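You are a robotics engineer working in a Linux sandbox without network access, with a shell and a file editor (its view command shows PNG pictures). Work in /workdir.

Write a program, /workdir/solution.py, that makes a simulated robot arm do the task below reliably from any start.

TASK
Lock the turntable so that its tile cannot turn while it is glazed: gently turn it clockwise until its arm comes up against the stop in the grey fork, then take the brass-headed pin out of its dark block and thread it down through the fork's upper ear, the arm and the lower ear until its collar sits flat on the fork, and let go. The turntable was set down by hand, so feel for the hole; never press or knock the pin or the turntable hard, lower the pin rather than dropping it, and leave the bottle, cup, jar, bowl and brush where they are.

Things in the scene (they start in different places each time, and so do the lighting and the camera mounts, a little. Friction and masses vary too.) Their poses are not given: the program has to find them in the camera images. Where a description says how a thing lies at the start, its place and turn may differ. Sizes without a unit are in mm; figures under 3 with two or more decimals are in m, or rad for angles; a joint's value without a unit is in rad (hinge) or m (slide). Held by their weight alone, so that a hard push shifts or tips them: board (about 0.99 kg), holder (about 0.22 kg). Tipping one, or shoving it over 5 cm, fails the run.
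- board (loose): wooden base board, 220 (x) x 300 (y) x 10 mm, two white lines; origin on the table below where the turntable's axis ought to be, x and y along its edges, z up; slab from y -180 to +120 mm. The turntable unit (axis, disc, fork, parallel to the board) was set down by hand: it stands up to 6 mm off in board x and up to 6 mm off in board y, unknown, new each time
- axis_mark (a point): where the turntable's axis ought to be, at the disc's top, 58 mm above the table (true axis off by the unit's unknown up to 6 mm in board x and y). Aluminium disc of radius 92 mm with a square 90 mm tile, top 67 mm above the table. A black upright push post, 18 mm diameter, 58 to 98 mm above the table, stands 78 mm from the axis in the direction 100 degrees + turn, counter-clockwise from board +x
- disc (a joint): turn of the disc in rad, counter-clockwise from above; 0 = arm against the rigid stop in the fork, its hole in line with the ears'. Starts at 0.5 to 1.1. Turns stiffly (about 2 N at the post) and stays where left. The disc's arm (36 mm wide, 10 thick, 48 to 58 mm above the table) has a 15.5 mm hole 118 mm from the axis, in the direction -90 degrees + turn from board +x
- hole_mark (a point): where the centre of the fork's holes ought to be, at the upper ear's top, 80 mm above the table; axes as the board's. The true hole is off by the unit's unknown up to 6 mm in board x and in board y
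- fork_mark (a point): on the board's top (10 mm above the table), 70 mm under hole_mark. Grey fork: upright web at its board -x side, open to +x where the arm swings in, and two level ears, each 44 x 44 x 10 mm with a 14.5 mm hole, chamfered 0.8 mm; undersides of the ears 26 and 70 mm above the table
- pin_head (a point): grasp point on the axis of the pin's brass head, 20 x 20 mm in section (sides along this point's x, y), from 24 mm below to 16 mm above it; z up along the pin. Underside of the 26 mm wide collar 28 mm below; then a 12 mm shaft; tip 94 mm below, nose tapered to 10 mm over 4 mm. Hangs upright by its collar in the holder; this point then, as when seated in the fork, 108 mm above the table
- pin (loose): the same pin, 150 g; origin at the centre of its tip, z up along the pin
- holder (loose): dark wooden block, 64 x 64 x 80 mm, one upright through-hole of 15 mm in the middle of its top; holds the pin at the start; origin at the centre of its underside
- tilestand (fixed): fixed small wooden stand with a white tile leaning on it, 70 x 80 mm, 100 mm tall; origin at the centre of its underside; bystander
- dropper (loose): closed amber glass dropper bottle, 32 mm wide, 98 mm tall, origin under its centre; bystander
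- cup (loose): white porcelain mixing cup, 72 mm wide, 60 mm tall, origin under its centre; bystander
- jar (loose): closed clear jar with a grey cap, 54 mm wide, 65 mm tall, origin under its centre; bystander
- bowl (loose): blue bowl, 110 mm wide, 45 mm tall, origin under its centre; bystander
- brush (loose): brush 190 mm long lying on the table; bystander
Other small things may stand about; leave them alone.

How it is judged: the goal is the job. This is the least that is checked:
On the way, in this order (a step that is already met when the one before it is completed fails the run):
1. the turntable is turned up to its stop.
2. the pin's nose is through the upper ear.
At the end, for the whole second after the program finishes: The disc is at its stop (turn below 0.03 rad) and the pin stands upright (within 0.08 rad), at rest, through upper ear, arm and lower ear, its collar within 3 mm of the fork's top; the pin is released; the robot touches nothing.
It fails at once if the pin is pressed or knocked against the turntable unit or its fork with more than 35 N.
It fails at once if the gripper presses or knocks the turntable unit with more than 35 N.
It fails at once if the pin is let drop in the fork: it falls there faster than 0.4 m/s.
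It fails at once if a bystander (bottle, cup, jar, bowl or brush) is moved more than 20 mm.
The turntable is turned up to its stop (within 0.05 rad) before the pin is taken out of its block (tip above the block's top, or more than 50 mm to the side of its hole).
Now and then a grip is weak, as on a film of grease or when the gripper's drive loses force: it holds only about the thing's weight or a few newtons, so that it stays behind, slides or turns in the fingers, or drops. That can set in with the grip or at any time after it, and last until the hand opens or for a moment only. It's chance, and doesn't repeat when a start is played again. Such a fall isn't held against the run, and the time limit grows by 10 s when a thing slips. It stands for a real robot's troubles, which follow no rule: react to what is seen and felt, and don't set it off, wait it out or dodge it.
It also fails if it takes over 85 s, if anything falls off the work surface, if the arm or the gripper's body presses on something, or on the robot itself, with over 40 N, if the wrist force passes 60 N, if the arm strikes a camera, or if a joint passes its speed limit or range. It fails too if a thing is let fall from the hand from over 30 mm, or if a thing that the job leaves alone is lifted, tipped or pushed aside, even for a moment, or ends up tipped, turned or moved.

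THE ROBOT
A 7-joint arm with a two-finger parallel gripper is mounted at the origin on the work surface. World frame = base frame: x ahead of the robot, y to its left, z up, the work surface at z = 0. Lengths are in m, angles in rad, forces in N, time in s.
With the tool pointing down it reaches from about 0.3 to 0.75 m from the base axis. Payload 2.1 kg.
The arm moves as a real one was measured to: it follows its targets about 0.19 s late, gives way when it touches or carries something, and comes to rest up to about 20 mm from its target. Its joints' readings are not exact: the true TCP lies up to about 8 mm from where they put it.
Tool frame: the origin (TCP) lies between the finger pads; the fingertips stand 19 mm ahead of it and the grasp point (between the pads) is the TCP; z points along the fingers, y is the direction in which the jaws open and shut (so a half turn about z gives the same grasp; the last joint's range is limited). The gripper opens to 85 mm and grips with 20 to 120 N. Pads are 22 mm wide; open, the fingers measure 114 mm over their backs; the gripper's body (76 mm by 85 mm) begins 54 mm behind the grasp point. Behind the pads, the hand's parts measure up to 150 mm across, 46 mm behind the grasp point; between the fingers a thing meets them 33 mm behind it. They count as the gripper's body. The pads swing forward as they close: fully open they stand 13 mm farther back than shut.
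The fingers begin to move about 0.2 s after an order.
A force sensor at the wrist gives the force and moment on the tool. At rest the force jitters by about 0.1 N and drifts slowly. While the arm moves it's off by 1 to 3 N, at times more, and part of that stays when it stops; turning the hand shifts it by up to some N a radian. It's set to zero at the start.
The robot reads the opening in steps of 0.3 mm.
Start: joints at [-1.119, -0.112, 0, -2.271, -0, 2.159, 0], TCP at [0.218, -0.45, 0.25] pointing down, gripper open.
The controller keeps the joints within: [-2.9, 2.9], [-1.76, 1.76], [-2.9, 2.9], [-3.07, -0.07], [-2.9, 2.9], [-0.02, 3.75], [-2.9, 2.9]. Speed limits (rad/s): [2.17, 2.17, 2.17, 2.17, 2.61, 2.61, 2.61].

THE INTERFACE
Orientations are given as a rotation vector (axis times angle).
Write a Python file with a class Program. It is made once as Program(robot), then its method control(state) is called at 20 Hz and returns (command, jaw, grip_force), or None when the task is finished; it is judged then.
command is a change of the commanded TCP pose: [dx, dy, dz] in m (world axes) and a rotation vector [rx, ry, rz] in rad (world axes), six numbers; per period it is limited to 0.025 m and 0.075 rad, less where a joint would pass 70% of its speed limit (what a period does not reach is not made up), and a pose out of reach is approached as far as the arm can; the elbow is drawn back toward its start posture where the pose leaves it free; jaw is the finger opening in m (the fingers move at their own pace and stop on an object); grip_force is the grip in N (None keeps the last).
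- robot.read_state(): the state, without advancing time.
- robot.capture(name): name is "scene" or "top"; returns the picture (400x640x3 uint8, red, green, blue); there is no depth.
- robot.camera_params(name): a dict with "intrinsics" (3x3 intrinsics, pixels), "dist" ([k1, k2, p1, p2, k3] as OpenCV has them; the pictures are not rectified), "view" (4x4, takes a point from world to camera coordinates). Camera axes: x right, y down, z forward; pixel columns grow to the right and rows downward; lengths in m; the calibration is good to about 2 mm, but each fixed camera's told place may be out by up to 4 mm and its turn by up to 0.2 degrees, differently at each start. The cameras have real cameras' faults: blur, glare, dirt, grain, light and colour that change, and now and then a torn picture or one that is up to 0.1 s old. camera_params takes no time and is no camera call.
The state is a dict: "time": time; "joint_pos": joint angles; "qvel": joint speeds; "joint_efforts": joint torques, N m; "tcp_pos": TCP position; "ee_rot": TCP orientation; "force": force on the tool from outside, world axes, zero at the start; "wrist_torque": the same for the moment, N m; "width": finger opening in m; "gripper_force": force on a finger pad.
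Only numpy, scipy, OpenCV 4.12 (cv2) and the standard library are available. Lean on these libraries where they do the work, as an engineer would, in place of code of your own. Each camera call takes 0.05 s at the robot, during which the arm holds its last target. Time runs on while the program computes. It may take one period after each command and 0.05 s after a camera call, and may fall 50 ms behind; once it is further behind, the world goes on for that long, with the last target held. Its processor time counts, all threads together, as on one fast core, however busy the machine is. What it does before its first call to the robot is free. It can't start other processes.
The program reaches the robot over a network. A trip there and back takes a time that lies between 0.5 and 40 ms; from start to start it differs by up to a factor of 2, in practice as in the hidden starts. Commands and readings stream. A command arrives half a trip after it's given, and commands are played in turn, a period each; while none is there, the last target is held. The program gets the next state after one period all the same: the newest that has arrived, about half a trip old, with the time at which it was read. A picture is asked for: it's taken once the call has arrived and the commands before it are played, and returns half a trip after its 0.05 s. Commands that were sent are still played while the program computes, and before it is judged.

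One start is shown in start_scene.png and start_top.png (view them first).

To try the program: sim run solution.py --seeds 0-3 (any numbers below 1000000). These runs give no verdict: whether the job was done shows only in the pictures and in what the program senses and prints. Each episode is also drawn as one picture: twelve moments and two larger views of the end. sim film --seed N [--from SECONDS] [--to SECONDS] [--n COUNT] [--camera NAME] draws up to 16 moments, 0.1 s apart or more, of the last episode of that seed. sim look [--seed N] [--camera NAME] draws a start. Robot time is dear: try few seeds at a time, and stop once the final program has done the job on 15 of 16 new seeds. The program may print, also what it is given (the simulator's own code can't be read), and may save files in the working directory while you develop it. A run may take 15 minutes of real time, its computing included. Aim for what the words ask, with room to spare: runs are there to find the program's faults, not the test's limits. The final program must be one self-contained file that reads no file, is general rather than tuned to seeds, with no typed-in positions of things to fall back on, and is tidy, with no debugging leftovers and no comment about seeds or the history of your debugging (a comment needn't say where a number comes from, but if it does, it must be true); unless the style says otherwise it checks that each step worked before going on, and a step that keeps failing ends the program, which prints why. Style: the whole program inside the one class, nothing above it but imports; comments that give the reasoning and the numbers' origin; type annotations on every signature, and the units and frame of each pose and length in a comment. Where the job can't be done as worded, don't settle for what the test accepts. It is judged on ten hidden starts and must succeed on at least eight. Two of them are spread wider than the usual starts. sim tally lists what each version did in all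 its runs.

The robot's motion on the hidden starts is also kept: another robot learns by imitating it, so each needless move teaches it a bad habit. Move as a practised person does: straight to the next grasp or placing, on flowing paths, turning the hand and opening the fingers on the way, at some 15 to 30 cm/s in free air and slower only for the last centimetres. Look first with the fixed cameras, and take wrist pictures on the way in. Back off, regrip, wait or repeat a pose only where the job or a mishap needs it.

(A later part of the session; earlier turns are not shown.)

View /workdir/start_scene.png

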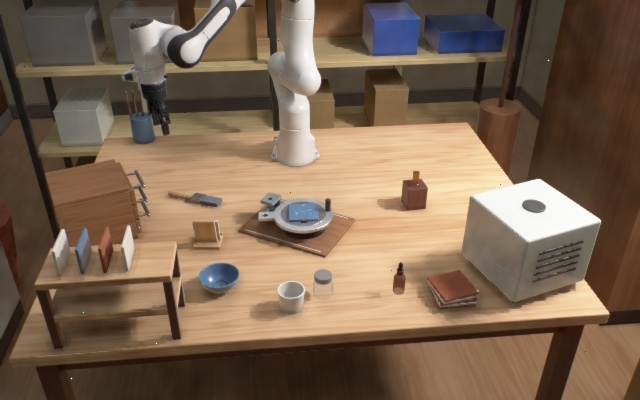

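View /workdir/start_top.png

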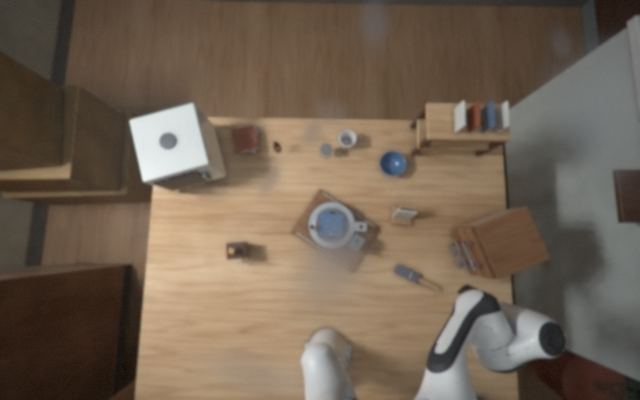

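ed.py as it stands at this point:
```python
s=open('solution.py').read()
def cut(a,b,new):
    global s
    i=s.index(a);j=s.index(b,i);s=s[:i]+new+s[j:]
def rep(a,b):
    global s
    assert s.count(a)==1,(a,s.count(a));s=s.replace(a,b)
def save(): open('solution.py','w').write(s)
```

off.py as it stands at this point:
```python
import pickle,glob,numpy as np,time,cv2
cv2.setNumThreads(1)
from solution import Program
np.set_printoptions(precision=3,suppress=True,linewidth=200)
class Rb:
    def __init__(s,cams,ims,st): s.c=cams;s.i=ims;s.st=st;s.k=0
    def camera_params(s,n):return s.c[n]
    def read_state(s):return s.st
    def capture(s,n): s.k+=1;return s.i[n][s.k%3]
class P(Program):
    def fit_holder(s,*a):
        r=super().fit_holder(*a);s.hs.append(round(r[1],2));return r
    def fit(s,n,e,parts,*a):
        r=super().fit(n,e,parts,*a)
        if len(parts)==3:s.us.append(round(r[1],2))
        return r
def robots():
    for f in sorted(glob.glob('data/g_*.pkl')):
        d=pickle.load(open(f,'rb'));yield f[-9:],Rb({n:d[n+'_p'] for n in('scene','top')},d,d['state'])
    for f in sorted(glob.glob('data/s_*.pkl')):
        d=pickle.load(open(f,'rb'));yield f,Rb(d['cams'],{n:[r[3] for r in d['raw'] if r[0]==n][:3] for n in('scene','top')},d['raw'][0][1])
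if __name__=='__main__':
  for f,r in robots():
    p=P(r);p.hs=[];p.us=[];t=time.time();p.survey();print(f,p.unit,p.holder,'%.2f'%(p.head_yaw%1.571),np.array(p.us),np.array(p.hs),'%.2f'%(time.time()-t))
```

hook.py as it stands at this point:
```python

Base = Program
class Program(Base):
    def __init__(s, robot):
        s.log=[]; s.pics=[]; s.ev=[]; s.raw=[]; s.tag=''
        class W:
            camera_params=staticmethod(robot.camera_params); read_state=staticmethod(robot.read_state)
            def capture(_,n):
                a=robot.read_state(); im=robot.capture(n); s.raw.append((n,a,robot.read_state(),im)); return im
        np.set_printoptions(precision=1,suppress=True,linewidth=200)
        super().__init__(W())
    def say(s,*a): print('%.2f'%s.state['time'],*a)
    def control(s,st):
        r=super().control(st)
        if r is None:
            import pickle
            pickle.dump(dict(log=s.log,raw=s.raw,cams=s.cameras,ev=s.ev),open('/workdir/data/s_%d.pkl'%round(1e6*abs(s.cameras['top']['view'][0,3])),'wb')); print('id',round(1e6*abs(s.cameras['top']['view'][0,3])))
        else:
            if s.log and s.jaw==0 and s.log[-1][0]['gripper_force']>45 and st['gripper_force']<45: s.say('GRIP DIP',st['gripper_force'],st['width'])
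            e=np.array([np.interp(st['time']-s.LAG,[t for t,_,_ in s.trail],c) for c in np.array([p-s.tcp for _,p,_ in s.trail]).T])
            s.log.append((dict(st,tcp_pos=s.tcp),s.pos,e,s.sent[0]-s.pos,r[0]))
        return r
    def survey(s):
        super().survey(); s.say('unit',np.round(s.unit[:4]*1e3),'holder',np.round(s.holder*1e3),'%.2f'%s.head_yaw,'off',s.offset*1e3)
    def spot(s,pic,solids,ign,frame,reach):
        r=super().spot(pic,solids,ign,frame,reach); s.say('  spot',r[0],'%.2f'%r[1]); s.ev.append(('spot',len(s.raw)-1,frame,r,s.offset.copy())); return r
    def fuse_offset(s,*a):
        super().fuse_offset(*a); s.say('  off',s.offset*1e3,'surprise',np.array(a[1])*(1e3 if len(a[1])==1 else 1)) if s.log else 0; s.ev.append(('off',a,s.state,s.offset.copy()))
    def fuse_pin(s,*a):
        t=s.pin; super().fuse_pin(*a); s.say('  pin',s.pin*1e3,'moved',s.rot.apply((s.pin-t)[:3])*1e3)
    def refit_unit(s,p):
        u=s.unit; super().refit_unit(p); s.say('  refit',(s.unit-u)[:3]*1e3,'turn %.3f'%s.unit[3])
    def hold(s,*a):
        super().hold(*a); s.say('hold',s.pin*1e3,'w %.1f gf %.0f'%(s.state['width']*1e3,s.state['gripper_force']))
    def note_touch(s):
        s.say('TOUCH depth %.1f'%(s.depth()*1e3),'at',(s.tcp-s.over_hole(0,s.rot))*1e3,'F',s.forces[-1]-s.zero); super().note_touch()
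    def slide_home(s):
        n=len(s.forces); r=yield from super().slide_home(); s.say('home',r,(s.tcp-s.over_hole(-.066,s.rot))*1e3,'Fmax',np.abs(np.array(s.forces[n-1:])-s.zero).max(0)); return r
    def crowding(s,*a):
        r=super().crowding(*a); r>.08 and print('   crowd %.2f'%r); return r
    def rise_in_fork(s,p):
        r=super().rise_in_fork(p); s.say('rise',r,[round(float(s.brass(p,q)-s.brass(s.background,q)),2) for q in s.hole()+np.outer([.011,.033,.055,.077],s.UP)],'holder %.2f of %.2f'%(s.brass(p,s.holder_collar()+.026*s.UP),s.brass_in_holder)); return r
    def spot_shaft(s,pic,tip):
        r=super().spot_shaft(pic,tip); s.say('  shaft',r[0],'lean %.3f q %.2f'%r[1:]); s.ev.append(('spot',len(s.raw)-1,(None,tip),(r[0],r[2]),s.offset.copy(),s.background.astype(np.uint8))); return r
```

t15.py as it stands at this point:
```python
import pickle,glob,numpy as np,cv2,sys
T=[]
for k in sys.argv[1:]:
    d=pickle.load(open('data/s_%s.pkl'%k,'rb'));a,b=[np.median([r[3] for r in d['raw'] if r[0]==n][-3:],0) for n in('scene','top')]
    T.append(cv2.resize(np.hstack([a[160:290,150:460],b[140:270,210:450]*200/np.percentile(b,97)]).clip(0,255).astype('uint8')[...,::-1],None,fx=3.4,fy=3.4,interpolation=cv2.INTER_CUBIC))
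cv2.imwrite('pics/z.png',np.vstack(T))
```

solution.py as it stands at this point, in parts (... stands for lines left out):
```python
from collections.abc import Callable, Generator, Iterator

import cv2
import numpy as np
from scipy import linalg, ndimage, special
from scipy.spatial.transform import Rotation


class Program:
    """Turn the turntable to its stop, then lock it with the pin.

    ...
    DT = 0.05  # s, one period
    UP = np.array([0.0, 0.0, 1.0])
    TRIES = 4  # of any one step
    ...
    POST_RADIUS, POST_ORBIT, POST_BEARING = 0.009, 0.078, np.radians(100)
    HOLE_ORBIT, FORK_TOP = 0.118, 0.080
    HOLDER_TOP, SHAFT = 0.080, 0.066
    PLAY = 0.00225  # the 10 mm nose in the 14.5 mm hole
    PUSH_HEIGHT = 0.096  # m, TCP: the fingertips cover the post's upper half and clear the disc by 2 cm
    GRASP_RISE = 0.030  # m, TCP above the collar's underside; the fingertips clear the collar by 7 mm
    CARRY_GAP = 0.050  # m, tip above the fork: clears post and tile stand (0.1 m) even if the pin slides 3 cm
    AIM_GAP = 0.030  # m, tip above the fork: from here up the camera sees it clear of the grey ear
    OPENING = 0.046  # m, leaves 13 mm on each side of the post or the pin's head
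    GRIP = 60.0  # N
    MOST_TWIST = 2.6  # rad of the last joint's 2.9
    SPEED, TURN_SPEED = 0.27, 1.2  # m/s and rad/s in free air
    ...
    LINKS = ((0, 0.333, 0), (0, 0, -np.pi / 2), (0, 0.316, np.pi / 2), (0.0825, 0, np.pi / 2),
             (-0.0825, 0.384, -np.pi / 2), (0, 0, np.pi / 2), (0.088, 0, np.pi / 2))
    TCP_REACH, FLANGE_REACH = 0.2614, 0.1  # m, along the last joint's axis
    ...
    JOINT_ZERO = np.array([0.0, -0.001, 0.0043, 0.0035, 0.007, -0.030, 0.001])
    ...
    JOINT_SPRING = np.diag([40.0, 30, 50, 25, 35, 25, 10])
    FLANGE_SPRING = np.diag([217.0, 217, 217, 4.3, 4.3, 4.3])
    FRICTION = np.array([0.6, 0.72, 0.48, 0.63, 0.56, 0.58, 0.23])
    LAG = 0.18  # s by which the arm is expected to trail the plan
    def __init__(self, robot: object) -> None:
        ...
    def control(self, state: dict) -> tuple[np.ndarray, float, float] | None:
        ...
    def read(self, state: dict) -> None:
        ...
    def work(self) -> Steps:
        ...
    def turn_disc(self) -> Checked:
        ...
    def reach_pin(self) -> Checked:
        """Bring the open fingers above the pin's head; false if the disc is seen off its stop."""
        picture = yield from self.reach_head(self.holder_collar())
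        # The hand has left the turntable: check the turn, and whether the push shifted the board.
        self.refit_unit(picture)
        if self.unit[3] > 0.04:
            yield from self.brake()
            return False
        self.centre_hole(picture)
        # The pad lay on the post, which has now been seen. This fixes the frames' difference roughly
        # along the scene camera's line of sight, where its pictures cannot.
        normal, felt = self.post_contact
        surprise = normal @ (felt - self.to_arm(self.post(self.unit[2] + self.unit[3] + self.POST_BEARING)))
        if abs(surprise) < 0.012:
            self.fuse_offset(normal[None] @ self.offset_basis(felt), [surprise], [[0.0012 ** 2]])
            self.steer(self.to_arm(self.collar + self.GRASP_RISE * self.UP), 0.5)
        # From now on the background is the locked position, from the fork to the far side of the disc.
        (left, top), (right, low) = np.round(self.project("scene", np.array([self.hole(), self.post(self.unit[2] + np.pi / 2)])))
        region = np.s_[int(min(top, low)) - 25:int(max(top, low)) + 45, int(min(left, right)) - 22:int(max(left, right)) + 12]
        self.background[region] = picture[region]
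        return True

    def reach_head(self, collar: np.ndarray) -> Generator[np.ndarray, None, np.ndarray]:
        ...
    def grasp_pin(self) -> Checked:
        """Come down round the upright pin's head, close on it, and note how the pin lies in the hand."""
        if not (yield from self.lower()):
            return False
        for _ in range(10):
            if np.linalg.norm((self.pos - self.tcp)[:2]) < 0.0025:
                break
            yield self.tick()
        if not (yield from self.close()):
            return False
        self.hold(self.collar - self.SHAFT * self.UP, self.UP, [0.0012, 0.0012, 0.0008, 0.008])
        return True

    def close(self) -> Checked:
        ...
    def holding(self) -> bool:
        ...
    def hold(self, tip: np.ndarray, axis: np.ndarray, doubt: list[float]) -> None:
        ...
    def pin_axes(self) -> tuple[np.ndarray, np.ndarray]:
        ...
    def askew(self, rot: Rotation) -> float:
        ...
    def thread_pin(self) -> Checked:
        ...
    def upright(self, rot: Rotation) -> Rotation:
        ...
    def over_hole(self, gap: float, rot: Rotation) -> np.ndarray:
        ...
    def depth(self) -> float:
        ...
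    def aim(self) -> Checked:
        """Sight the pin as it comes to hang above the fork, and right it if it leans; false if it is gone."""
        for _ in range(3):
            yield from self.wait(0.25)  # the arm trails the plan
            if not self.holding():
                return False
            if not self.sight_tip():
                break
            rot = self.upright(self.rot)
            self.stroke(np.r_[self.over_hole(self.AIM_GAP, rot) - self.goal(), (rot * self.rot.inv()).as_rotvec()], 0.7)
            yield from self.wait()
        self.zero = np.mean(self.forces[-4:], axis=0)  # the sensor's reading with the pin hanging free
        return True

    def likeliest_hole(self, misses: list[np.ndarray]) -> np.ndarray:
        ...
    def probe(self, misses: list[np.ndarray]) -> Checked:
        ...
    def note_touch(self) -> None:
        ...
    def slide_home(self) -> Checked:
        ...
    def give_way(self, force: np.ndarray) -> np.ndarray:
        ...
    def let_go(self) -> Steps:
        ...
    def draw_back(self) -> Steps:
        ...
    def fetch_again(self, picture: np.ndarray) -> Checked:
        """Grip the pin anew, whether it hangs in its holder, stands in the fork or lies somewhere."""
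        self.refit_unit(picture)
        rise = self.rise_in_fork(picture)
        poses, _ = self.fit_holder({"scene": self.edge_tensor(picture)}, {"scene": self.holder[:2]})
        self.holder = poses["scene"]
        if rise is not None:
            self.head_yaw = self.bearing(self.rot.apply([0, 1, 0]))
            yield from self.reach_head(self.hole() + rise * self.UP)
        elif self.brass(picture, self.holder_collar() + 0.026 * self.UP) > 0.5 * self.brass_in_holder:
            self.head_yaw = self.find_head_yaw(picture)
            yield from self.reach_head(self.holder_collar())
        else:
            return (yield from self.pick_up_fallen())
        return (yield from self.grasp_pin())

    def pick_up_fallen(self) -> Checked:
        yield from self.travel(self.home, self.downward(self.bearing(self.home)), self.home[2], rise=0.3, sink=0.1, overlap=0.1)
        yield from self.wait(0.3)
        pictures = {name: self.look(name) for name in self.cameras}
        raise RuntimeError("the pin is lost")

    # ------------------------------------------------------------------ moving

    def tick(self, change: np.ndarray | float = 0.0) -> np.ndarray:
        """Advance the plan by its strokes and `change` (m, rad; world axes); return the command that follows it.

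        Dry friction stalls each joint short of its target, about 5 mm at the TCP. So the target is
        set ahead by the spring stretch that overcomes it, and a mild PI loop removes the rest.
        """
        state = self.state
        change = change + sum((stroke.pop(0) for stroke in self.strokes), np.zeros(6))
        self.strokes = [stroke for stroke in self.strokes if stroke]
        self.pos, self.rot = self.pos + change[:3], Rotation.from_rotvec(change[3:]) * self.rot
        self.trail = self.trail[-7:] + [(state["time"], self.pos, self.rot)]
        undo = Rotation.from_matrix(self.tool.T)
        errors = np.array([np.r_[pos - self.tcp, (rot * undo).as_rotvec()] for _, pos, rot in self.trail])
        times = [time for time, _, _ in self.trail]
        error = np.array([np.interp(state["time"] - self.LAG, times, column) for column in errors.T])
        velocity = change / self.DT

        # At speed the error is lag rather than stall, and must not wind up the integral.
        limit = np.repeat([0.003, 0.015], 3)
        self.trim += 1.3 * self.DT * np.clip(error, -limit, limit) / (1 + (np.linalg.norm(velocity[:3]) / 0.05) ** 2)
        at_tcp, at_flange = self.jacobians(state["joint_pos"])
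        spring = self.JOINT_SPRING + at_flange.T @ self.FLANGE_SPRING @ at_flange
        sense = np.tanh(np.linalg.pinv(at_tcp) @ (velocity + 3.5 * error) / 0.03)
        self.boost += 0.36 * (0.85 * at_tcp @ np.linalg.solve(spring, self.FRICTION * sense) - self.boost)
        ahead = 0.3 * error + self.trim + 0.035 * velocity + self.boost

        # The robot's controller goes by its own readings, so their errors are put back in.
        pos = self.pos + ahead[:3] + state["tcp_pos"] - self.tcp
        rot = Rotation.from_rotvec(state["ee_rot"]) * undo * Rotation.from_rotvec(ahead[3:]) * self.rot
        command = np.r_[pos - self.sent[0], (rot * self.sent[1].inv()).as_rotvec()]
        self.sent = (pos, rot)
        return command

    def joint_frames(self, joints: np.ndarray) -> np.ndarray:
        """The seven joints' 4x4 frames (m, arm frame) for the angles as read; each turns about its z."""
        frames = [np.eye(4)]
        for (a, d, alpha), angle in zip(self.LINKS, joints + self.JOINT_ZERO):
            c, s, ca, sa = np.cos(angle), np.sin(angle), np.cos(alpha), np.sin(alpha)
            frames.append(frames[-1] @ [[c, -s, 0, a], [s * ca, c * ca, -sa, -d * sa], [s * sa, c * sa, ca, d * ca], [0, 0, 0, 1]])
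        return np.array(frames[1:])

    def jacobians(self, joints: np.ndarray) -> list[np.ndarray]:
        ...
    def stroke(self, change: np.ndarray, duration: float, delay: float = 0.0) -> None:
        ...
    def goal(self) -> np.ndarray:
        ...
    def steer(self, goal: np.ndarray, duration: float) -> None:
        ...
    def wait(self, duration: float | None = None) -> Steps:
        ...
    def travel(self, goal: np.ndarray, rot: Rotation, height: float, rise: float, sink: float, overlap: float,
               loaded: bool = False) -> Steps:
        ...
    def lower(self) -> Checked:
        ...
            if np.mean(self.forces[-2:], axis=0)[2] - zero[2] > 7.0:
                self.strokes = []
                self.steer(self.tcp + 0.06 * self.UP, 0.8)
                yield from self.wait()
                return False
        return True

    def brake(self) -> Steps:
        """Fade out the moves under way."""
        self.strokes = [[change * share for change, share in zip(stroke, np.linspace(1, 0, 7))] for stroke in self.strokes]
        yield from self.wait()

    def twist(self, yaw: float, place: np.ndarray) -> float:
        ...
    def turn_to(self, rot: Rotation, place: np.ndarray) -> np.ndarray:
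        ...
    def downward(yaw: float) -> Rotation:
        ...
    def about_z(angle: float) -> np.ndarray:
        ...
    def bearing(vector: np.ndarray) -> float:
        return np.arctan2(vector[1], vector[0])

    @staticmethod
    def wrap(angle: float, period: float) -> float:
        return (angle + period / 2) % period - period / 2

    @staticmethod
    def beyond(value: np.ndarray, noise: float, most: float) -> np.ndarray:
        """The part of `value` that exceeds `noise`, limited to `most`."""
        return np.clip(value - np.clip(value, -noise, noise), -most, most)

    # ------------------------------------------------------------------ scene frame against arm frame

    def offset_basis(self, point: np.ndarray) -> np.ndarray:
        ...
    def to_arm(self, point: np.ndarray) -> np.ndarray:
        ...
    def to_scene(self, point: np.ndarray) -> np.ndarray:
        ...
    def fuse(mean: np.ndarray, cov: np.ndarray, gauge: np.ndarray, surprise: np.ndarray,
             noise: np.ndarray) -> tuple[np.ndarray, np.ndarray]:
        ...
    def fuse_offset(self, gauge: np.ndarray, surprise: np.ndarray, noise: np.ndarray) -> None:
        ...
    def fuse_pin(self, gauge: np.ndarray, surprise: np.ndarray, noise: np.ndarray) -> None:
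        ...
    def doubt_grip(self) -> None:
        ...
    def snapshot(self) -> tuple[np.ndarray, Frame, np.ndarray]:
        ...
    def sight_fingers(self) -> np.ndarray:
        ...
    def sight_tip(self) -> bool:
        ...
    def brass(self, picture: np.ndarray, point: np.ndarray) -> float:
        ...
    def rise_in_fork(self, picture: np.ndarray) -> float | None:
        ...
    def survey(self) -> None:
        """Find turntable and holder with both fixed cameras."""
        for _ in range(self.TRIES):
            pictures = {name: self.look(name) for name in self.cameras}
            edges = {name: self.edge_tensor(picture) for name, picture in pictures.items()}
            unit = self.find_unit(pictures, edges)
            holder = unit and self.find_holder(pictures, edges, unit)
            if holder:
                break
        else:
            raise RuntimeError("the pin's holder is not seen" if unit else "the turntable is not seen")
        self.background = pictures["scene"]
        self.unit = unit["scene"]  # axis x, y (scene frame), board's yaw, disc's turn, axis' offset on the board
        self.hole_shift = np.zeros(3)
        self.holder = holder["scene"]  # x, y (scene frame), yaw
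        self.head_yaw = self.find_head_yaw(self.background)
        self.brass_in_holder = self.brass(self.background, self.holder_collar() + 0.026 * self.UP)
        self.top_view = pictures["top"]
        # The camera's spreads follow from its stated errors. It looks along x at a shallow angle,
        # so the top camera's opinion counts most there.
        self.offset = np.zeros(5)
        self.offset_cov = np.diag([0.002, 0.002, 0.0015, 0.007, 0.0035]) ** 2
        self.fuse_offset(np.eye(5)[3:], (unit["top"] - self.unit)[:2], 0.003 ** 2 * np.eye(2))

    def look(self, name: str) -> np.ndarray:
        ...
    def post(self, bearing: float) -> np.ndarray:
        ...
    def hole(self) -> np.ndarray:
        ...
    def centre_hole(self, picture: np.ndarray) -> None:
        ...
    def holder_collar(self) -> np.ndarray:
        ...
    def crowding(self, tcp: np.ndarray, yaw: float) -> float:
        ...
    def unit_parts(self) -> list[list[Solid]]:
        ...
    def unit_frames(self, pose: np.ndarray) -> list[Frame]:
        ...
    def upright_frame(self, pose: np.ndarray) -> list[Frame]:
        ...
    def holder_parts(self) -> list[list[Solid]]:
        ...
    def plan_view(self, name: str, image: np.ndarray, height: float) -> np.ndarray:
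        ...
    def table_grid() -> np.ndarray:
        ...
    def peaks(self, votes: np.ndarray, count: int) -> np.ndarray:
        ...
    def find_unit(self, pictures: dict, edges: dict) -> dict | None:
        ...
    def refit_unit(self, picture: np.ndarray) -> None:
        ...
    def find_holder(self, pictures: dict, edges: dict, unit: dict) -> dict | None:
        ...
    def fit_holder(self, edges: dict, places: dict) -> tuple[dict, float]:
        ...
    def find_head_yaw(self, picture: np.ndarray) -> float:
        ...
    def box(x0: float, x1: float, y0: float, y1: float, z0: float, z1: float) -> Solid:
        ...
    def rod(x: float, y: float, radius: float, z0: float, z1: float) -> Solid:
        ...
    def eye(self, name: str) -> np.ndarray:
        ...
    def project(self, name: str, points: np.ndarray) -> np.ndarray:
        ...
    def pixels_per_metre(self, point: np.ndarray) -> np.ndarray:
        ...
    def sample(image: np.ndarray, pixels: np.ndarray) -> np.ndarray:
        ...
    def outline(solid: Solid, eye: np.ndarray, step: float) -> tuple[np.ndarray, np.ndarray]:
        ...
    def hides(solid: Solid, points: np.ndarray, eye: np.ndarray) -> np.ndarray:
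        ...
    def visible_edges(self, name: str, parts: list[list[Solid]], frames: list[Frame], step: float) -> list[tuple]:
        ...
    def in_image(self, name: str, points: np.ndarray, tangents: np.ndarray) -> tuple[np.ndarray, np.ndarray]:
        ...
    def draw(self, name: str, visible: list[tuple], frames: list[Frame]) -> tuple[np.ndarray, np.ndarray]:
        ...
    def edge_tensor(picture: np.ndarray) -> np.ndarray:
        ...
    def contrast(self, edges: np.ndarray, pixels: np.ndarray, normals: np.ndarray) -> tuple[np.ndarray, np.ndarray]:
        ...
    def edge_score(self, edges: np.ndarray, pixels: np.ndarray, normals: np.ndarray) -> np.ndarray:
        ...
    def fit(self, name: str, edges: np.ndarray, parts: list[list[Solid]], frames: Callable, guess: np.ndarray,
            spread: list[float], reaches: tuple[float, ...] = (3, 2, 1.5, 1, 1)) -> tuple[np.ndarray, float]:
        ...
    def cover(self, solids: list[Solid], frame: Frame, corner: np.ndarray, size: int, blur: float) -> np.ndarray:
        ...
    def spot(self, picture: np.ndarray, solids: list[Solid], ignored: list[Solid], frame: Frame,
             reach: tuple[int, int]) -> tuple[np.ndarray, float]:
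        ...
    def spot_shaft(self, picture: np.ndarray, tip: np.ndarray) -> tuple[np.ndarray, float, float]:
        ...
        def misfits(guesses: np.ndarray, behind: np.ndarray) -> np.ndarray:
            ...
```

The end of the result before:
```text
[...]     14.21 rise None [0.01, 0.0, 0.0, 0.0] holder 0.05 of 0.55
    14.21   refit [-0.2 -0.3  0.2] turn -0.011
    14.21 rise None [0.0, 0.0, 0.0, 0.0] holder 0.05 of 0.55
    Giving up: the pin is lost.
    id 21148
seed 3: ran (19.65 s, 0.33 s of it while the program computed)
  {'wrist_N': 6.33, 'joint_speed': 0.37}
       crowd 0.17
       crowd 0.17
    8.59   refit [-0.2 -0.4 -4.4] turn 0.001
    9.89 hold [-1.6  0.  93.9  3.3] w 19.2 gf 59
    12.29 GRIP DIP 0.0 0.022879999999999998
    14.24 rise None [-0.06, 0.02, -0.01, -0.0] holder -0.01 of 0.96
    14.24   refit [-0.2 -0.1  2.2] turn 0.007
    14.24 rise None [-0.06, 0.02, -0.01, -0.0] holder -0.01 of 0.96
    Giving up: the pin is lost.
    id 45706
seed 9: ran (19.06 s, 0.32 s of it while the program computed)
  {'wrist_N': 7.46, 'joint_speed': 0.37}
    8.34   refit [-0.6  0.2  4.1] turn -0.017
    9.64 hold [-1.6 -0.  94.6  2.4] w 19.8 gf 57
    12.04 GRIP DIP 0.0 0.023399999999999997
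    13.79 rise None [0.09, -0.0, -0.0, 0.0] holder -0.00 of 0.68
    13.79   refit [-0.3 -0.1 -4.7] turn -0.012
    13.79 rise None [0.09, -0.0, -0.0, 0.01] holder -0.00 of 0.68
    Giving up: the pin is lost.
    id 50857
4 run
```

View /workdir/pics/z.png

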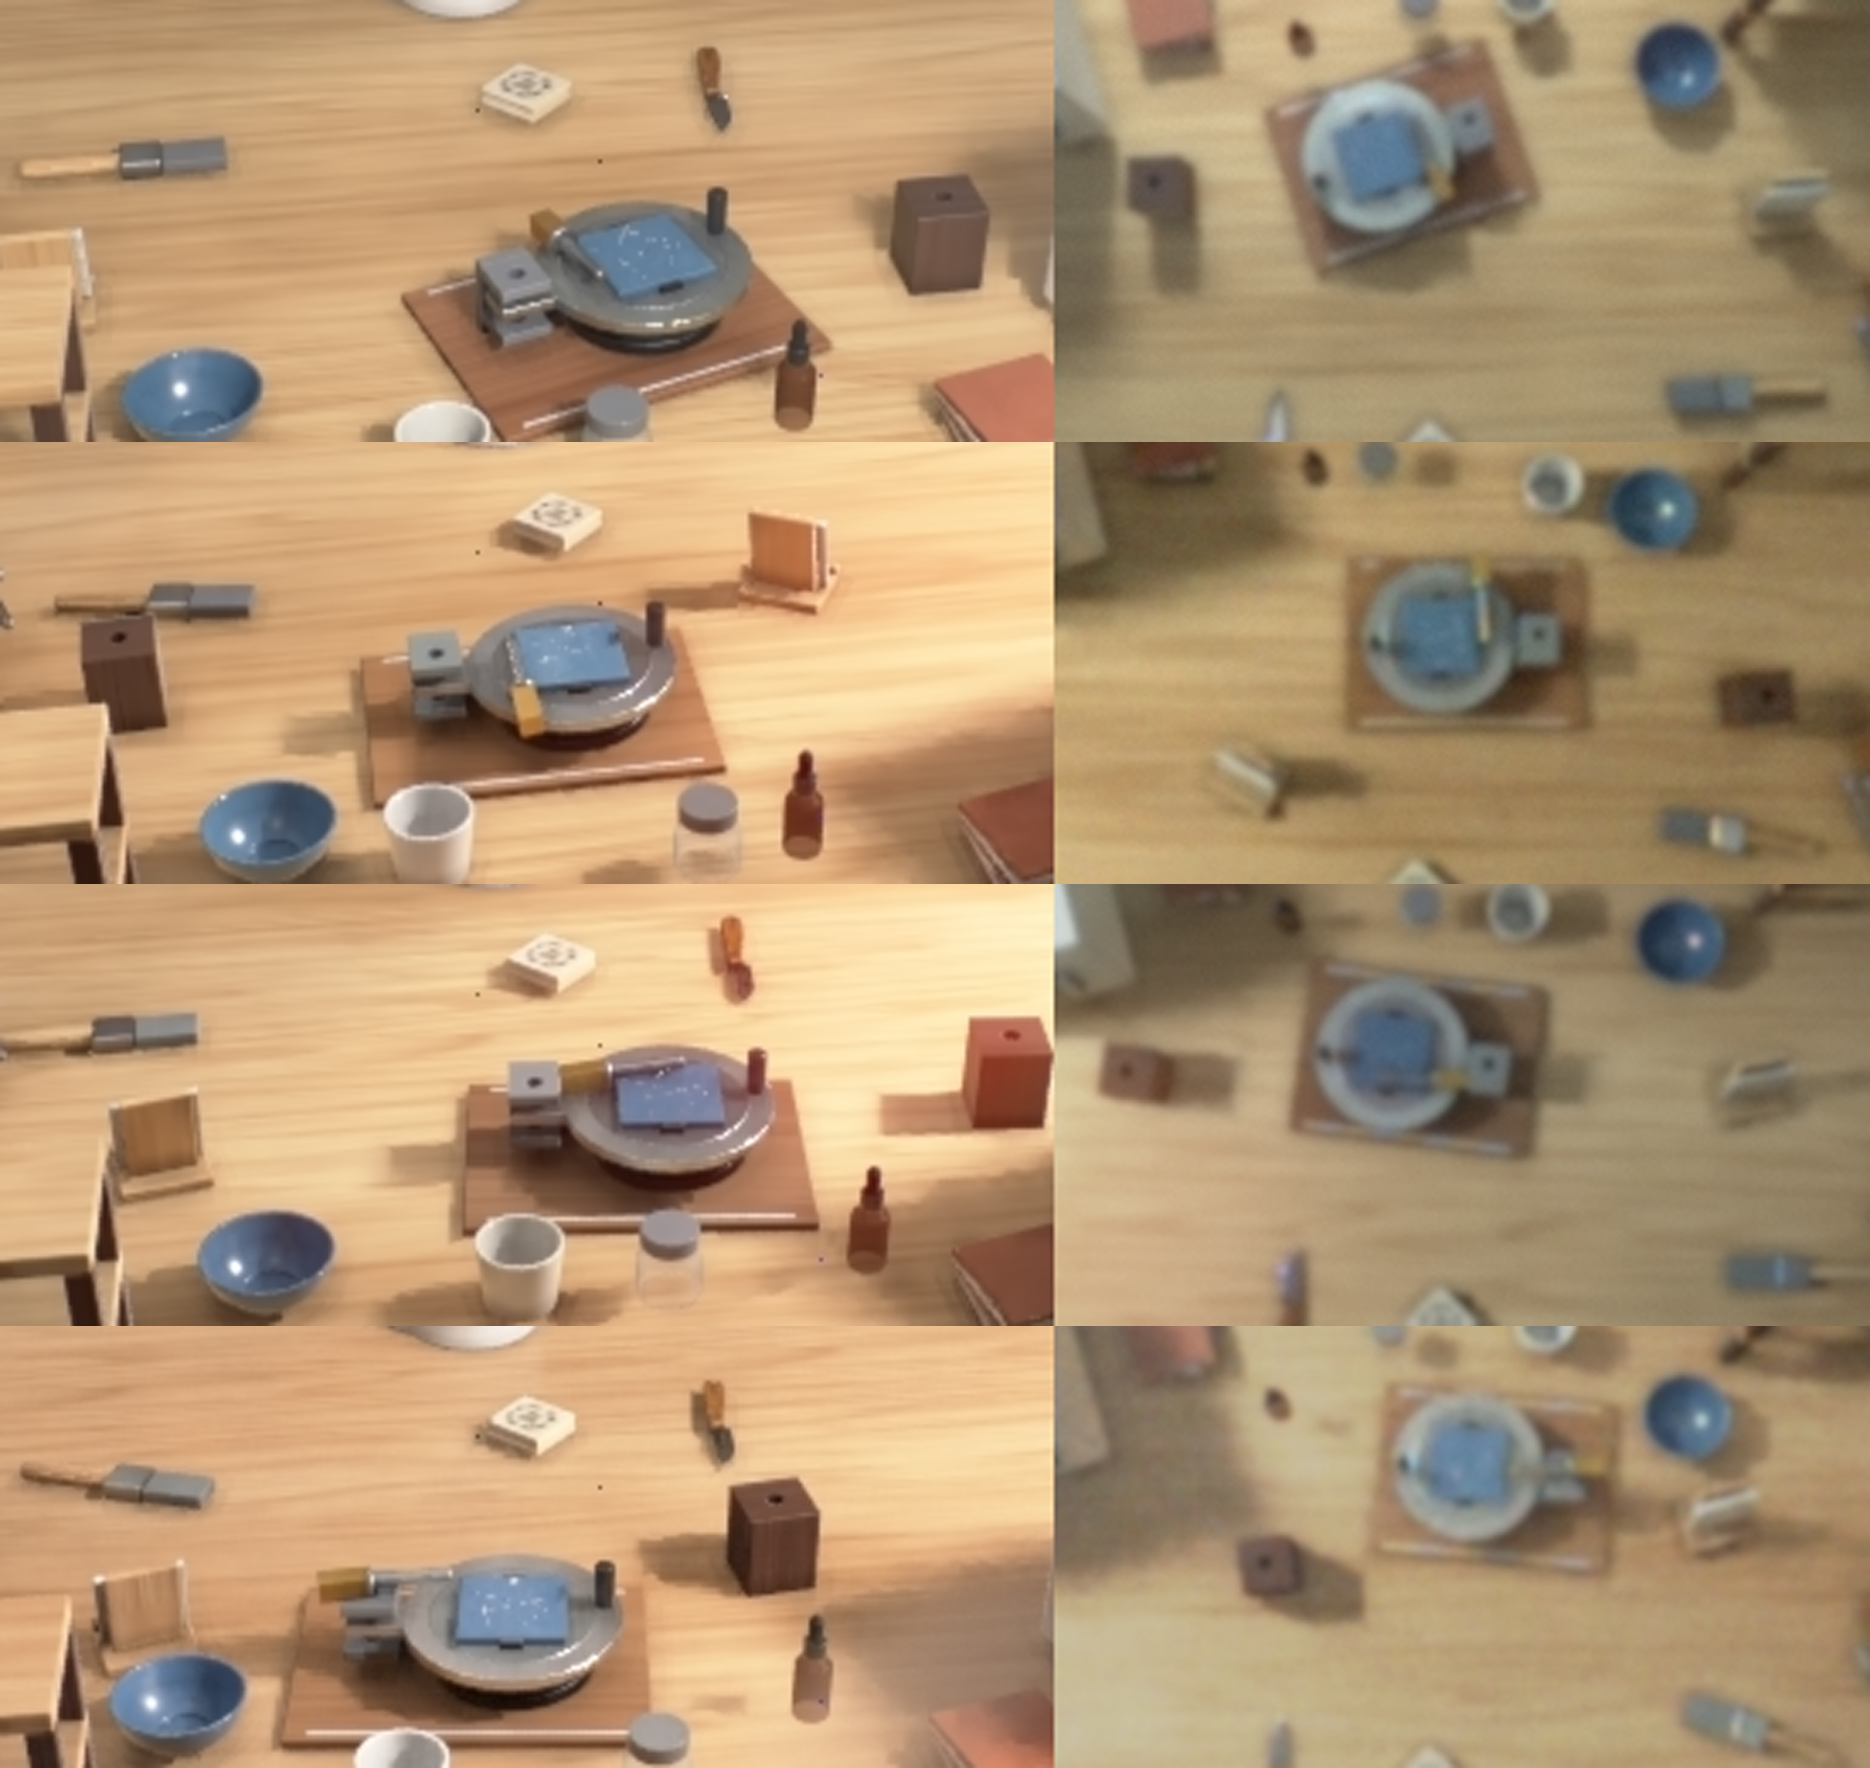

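```bash
cd /workdir; python3 - <<'E'
from ed import *
cut("    def pick_up_fallen(","    # ------------------------------------------------------------------ moving",'''    def pick_up_fallen(self) -> Checked:
        """Grip the head of the lying pin with the hand leaning over it, so that it can be turned upright."""
        yield from self.travel(self.home, self.downward(self.bearing(self.home)), self.home[2], rise=0.3, sink=0.1, overlap=0.1)
        yield from self.wait(0.3)
        head, axis = self.find_fallen({name: self.look(name) for name in self.cameras})
        tcp, rot = self.plan_pick(head, axis)
        self.jaw = self.OPENING
        yield from self.travel(self.to_arm(tcp) + 0.06 * self.UP, rot, 0.21, rise=0.3, sink=1.2, overlap=0.7)
        yield from self.wait()
        yield from self.settle()
        self.steer(self.to_arm(tcp), 1.4)
        if not (yield from self.lower()):
            return False
        yield from self.wait(0.4)
        if not (yield from self.close()):
            return False
        self.hold(head - 0.090 * axis, axis, [0.004, 0.0012, 0.004, 0.01])
        self.doubt_grip()
        self.doubt_grip()  # twice, as its slope on the ground is only roughly seen
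        return True

    def plan_pick(self, head: np.ndarray, axis: np.ndarray) -> tuple[np.ndarray, Rotation]:
        """TCP position (m, scene frame) and orientation that grip a lying pin's head, clear of what is about.

        The more the hand leans toward the head's end now, the less it must lean once the pin is upright.
        """
        yaw = self.bearing(axis)
        middle = (head + self.hole()) / 2
        half_turn = np.pi * (abs(self.twist(yaw, middle)) > np.pi / 2)
        # Corners (m, tool frame) of the open fingers, the knuckles, the gripper's body and the wrist.
        corners = np.array([[side * x, flank * y, z] for side in (-1, 0, 1) for flank in (-1, 1) for x, y, z in (
            (0.011, 0.023, 0.019), (0.011, 0.030, 0.019), (0.008, 0.037, 0.012), (0.015, 0.050, -0.020),
            (0.015, 0.067, -0.046), (0.038, 0.042, -0.054), (0.038, 0.0, -0.054), (0.045, 0.030, -0.150))])
        for lift, lean in ((0.0, 0.7), (0.0, 0.45), (0.005, 0.7), (0.005, 0.45), (0.009, 0.7), (0.009, 0.45), (0.005, 0.3)):
            rot = Rotation.from_rotvec(lean * self.about_z(yaw)[:, 1]) * self.downward(yaw + half_turn)
            # The pads stay off the collar, and reach down to 8 mm below the head's axis.
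            tcp = head + 0.005 * axis + (0.0135 + lift) * self.UP
            points = tcp + rot.apply(corners)
            wrist = tcp - self.TCP_REACH * rot.apply(self.UP)
            in_reach = np.linalg.norm(wrist - self.LINKS[0][1] * self.UP) < 0.78  # m from the shoulder
            if in_reach and (points[:, 2] > self.ground(points) - 0.001).all():
                return tcp, rot
        raise RuntimeError("the pin has fallen where the hand cannot grip it")

''')
rep("    def brake(self)",'''    def settle(self) -> Steps:
        """Let the arm catch up with the plan in free air, making up for any command that the robot cut short."""
        yield from self.wait(0.25)
        error = np.r_[self.pos - self.tcp, (self.rot * Rotation.from_matrix(self.tool.T)).as_rotvec()]
        rest = self.beyond(error, np.repeat([0.008, 0.04], 3), np.repeat([0.05, 0.3], 3))
        for _ in range(12 * rest.any()):
            self.trim += rest / 12
            yield self.tick()

    def brake(self)''')
rep("            yield from self.wait(0.25)  # the arm trails the plan\n","            yield from self.settle()\n")
rep("def beyond(value: np.ndarray, noise: float, most: float)","def beyond(value: np.ndarray, noise: np.ndarray | float, most: np.ndarray | float)")
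rep('''        if not (yield from self.close()):
            return False
        self.hold(self.collar''','''        if self.top_is_stale:  # the hand is at rest and off the turntable, so this costs no smoothness
            self.renew_top_view()
        if not (yield from self.close()):
            return False
        self.hold(self.collar''')
rep('''        self.top_view = pictures["top"]
''','''        self.top_view, self.top_is_stale = pictures["top"], True
''')
rep('''    def crowding(''','''    def renew_top_view(self) -> None:
        """Put the turned disc into the top camera's background, in case the pin should fall on it."""
        picture = self.robot.capture("top").astype(np.float32)
        middle, edge = self.project("top", np.r_[self.unit[:2] + self.top_shift, 0.058] + np.outer([0, 0.15], [0, 1, 0]))
        disc = cv2.circle(np.zeros(picture.shape[:2], np.float32), np.round(middle).astype(int).tolist(), round(abs(edge - middle)[0]), 1, -1)
        share = cv2.blur(disc, (7, 7))[..., None]
        gain = np.median((self.top_view[::8, ::8] + 1) / (picture[::8, ::8] + 1), axis=(0, 1))
        self.top_view, self.top_is_stale = share * gain * picture + (1 - share) * self.top_view, False

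    def ground(self, points: np.ndarray) -> np.ndarray:
        """Height (m) of the table, the turntable or the holder under points of the scene frame."""
        height = np.zeros(points.shape[:-1])
        parts = self.unit_parts() + [self.holder_parts()[0][:1]]
        for part, (axes, origin) in zip(parts, self.unit_frames(self.unit) + self.upright_frame(self.holder)):
            for kind, low, high in part:
                place = (((points - origin) @ axes - (low + high) / 2) / (high - low + 1e-9))[..., :2]
                inside = np.linalg.norm(place, ord=2 if kind == "rod" else np.inf, axis=-1) < 0.5
                height = np.maximum(height, inside * high[2])
        return height

    def find_fallen(self, pictures: dict) -> tuple[np.ndarray, np.ndarray]:
        """Middle of the lying pin's head (m, scene frame) and its axis from tip to head.

        The head is where both pictures have turned yellow, the shaft is a thin line of change from there.
        """
        brass, steel, shifts = {}, {}, {"scene": np.zeros(3), "top": np.r_[self.top_shift, 0]}
        for name, before in (("scene", self.background), ("top", self.top_view)):
            change = np.log(pictures[name] + 8) - np.log(before + 8)
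            change -= cv2.blur(change, (41, 41))  # light and colour drift
            yellow = np.clip(change[..., 1] - change[..., 2], 0.05, 0.3) - 0.05
            other = np.minimum(np.linalg.norm(cv2.GaussianBlur(change, (0, 0), 0.6), axis=2), 0.3)
            maps = [cv2.GaussianBlur(yellow, (0, 0), 1.5), cv2.GaussianBlur(other, (0, 0), 1.0) - cv2.GaussianBlur(other, (0, 0), 4.0)]
            brass[name], steel[name] = (cv2.merge([layer] * 3) for layer in maps)

        def seen(maps: dict, points: np.ndarray) -> np.ndarray:
            """The sum of both cameras' `maps` at points (m, scene frame)."""
            return sum(self.sample(maps[name], self.project(name, points + shifts[name]))[..., 0] for name in maps)

        def axis_of(poses: np.ndarray) -> np.ndarray:
            """Poses are rows of x, y, z (m), bearing and slope (rad)."""
            return np.stack([np.cos(poses[:, 3]), np.sin(poses[:, 3]), poses[:, 4]], axis=-1) / np.hypot(1, poses[:, 4:])

        def cost(columns: np.ndarray) -> np.ndarray:
            poses = columns.T
            head, shaft = (poses[:, None, :3] + axis_of(poses)[:, None] * along[:, None]
                           for along in (np.linspace(-0.016, 0.016, 5), np.linspace(-0.086, -0.028, 12)))
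            # Where the pictures leave it open, the pin lies nearly level on whatever is under its collar.
            afloat = poses[:, 2] - 0.013 - self.ground(shaft[:, -1])
            likely = 0.02 * np.exp(-(afloat / 0.006) ** 2) - 0.5 * (poses[:, 4] - 0.05) ** 2
            return -(seen(brass, head).mean(axis=1) + seen(steel, shaft).mean(axis=1) + likely)

        grid = self.table_grid() + np.multiply.outer(np.arange(0.012, 0.1, 0.005), self.UP)[:, None, None]
        votes = seen(brass, grid)
        votes[(grid[..., 2] > 0.025) & (np.linalg.norm(grid[..., :2] - self.unit[:2], axis=-1) > 0.19)] = 0
        if votes.max() < 0.12:  # a head seen by just one camera gives about 0.2
            raise RuntimeError("the pin has fallen out of sight")
        x, y, z = grid.reshape(-1, 3)[votes.argmax()]
        bounds = [(x - 0.015, x + 0.015), (y - 0.015, y + 0.015), (max(z - 0.012, 0.010), z + 0.012), (-np.pi, np.pi), (-0.25, 0.25)]
        pose = optimize.differential_evolution(cost, bounds, strategy="rand1bin", popsize=30, maxiter=70, tol=0, rng=0, polish=False,
                                               vectorized=True, updating="deferred").x
        return pose[:3], axis_of(pose[None])[0]

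    def crowding(''')
rep("from scipy import linalg, ndimage, special","from scipy import linalg, ndimage, optimize, special")
rep('''        self.fuse_offset(np.eye(5)[3:], (unit["top"] - self.unit)[:2], 0.003 ** 2 * np.eye(2))''','''        self.top_shift = (unit["top"] - self.unit)[:2]  # m, where the top camera puts a thing less where the scene camera does
        self.fuse_offset(np.eye(5)[3:], self.top_shift, 0.003 ** 2 * np.eye(2))''')
rep('''        self.refit_unit(picture)
        rise = self.rise_in_fork(picture)
''','''        self.refit_unit(picture)
        if self.unit[3] > 0.04:  # the falling pin has knocked the disc off its stop
            yield from self.turn_disc()
            return False
        rise = self.rise_in_fork(picture)
''')
save()
h=open('hook.py').read()
h+='''    def find_fallen(s,pics):
        s.ev.append(('fallen',{k:getattr(s,k) for k in('background','top_view','top_shift','unit','holder','hole_shift')},pics))
        r=super().find_fallen(pics); s.say('fallen',r[0]*1e3,r[1]*100); return r
    def plan_pick(s,*a):
        r=super().plan_pick(*a); s.say('pick',r[0]*1e3,r[1].apply(s.UP)*100); return r
'''
open('hook.py','w').write(h)
E
cat > t16.py <<'E'
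import pickle,glob,numpy as np,cv2,sys,time
from off import *
T=[]
for k in sys.argv[1:]:
    d=pickle.load(open('data/s_%s.pkl'%k,'rb'));p=Program(Rb(d['cams'],{n:[r[3] for r in d['raw'] if r[0]==n][:3] for n in('scene','top')},d['raw'][0][1]))
    ev=[e for e in d['ev'] if e[0]=='fallen']
    if ev: p.__dict__.update(ev[0][1]);pics=ev[0][2]
    else:
        p.survey();sp=[e for e in d['ev'] if e[0]=='spot'];im1=d['raw'][sp[1][1]][3].astype(np.float32);p.refit_unit(im1);p.background=im1
        pics={n:np.median([r[3] for r in d['raw'] if r[0]==n][-3:],0).astype(np.float32) for n in('scene','top')}
    t=time.time();h,a=p.find_fallen(pics);print(k,h,a,time.time()-t)
    try: r=p.plan_pick(h,a);print('   ',r[0]-h,r[1].apply(p.UP))
    except RuntimeError as e:print(e)
    row=[]
    for n,sh in(('scene',[0,0]),('top',p.top_shift)):
        uv=p.project(n,h+np.r_[sh,0]+np.outer([.02,0,-.02,-.04,-.06,-.09],a));c=np.round(uv[3]).astype(int)-[28,20];b=pics[n][c[1]:c[1]+40,c[0]:c[0]+56,::-1]
        b=cv2.resize((b*210/np.percentile(b,97)).clip(0,255).astype('uint8'),None,fx=8,fy=8,interpolation=cv2.INTER_CUBIC)
        for q in (uv-c+.5)*8-.5: cv2.circle(b,tuple(np.round(q).astype(int)),2,(0,255,0),-1)
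        row.append(b)
    T.append(np.hstack(row))
T+=[T[0]*0]*(len(T)%2)
cv2.imwrite('pics/z.png',np.vstack([np.hstack(T[i:i+2]) for i in range(0,len(T),2)]))
E
OMP_NUM_THREADS=1 python3 t16.py 53434 21148 45706 50857
```

View /workdir/pics/z.png

```text
53434 [0.601 0.015 0.069] [-0.923 -0.383  0.035] 0.7990188598632812
    [-0.005 -0.002  0.014] [ 0.595  0.247 -0.765]
21148 [ 0.66  -0.026  0.071] [ 0.999  0.04  -0.007] 0.7446038722991943
    [0.005 0.    0.013] [-0.435 -0.018 -0.9  ]
45706 [0.566 0.031 0.07 ] [ 0.431 -0.901  0.053] 1.000065803527832
    [ 0.002 -0.005  0.014] [-0.278  0.581 -0.765]
50857 [ 0.641 -0.15   0.087] [ 0.202 -0.974  0.1  ] 0.6795847415924072
    [ 0.001 -0.005  0.014] [-0.131  0.631 -0.765]
```

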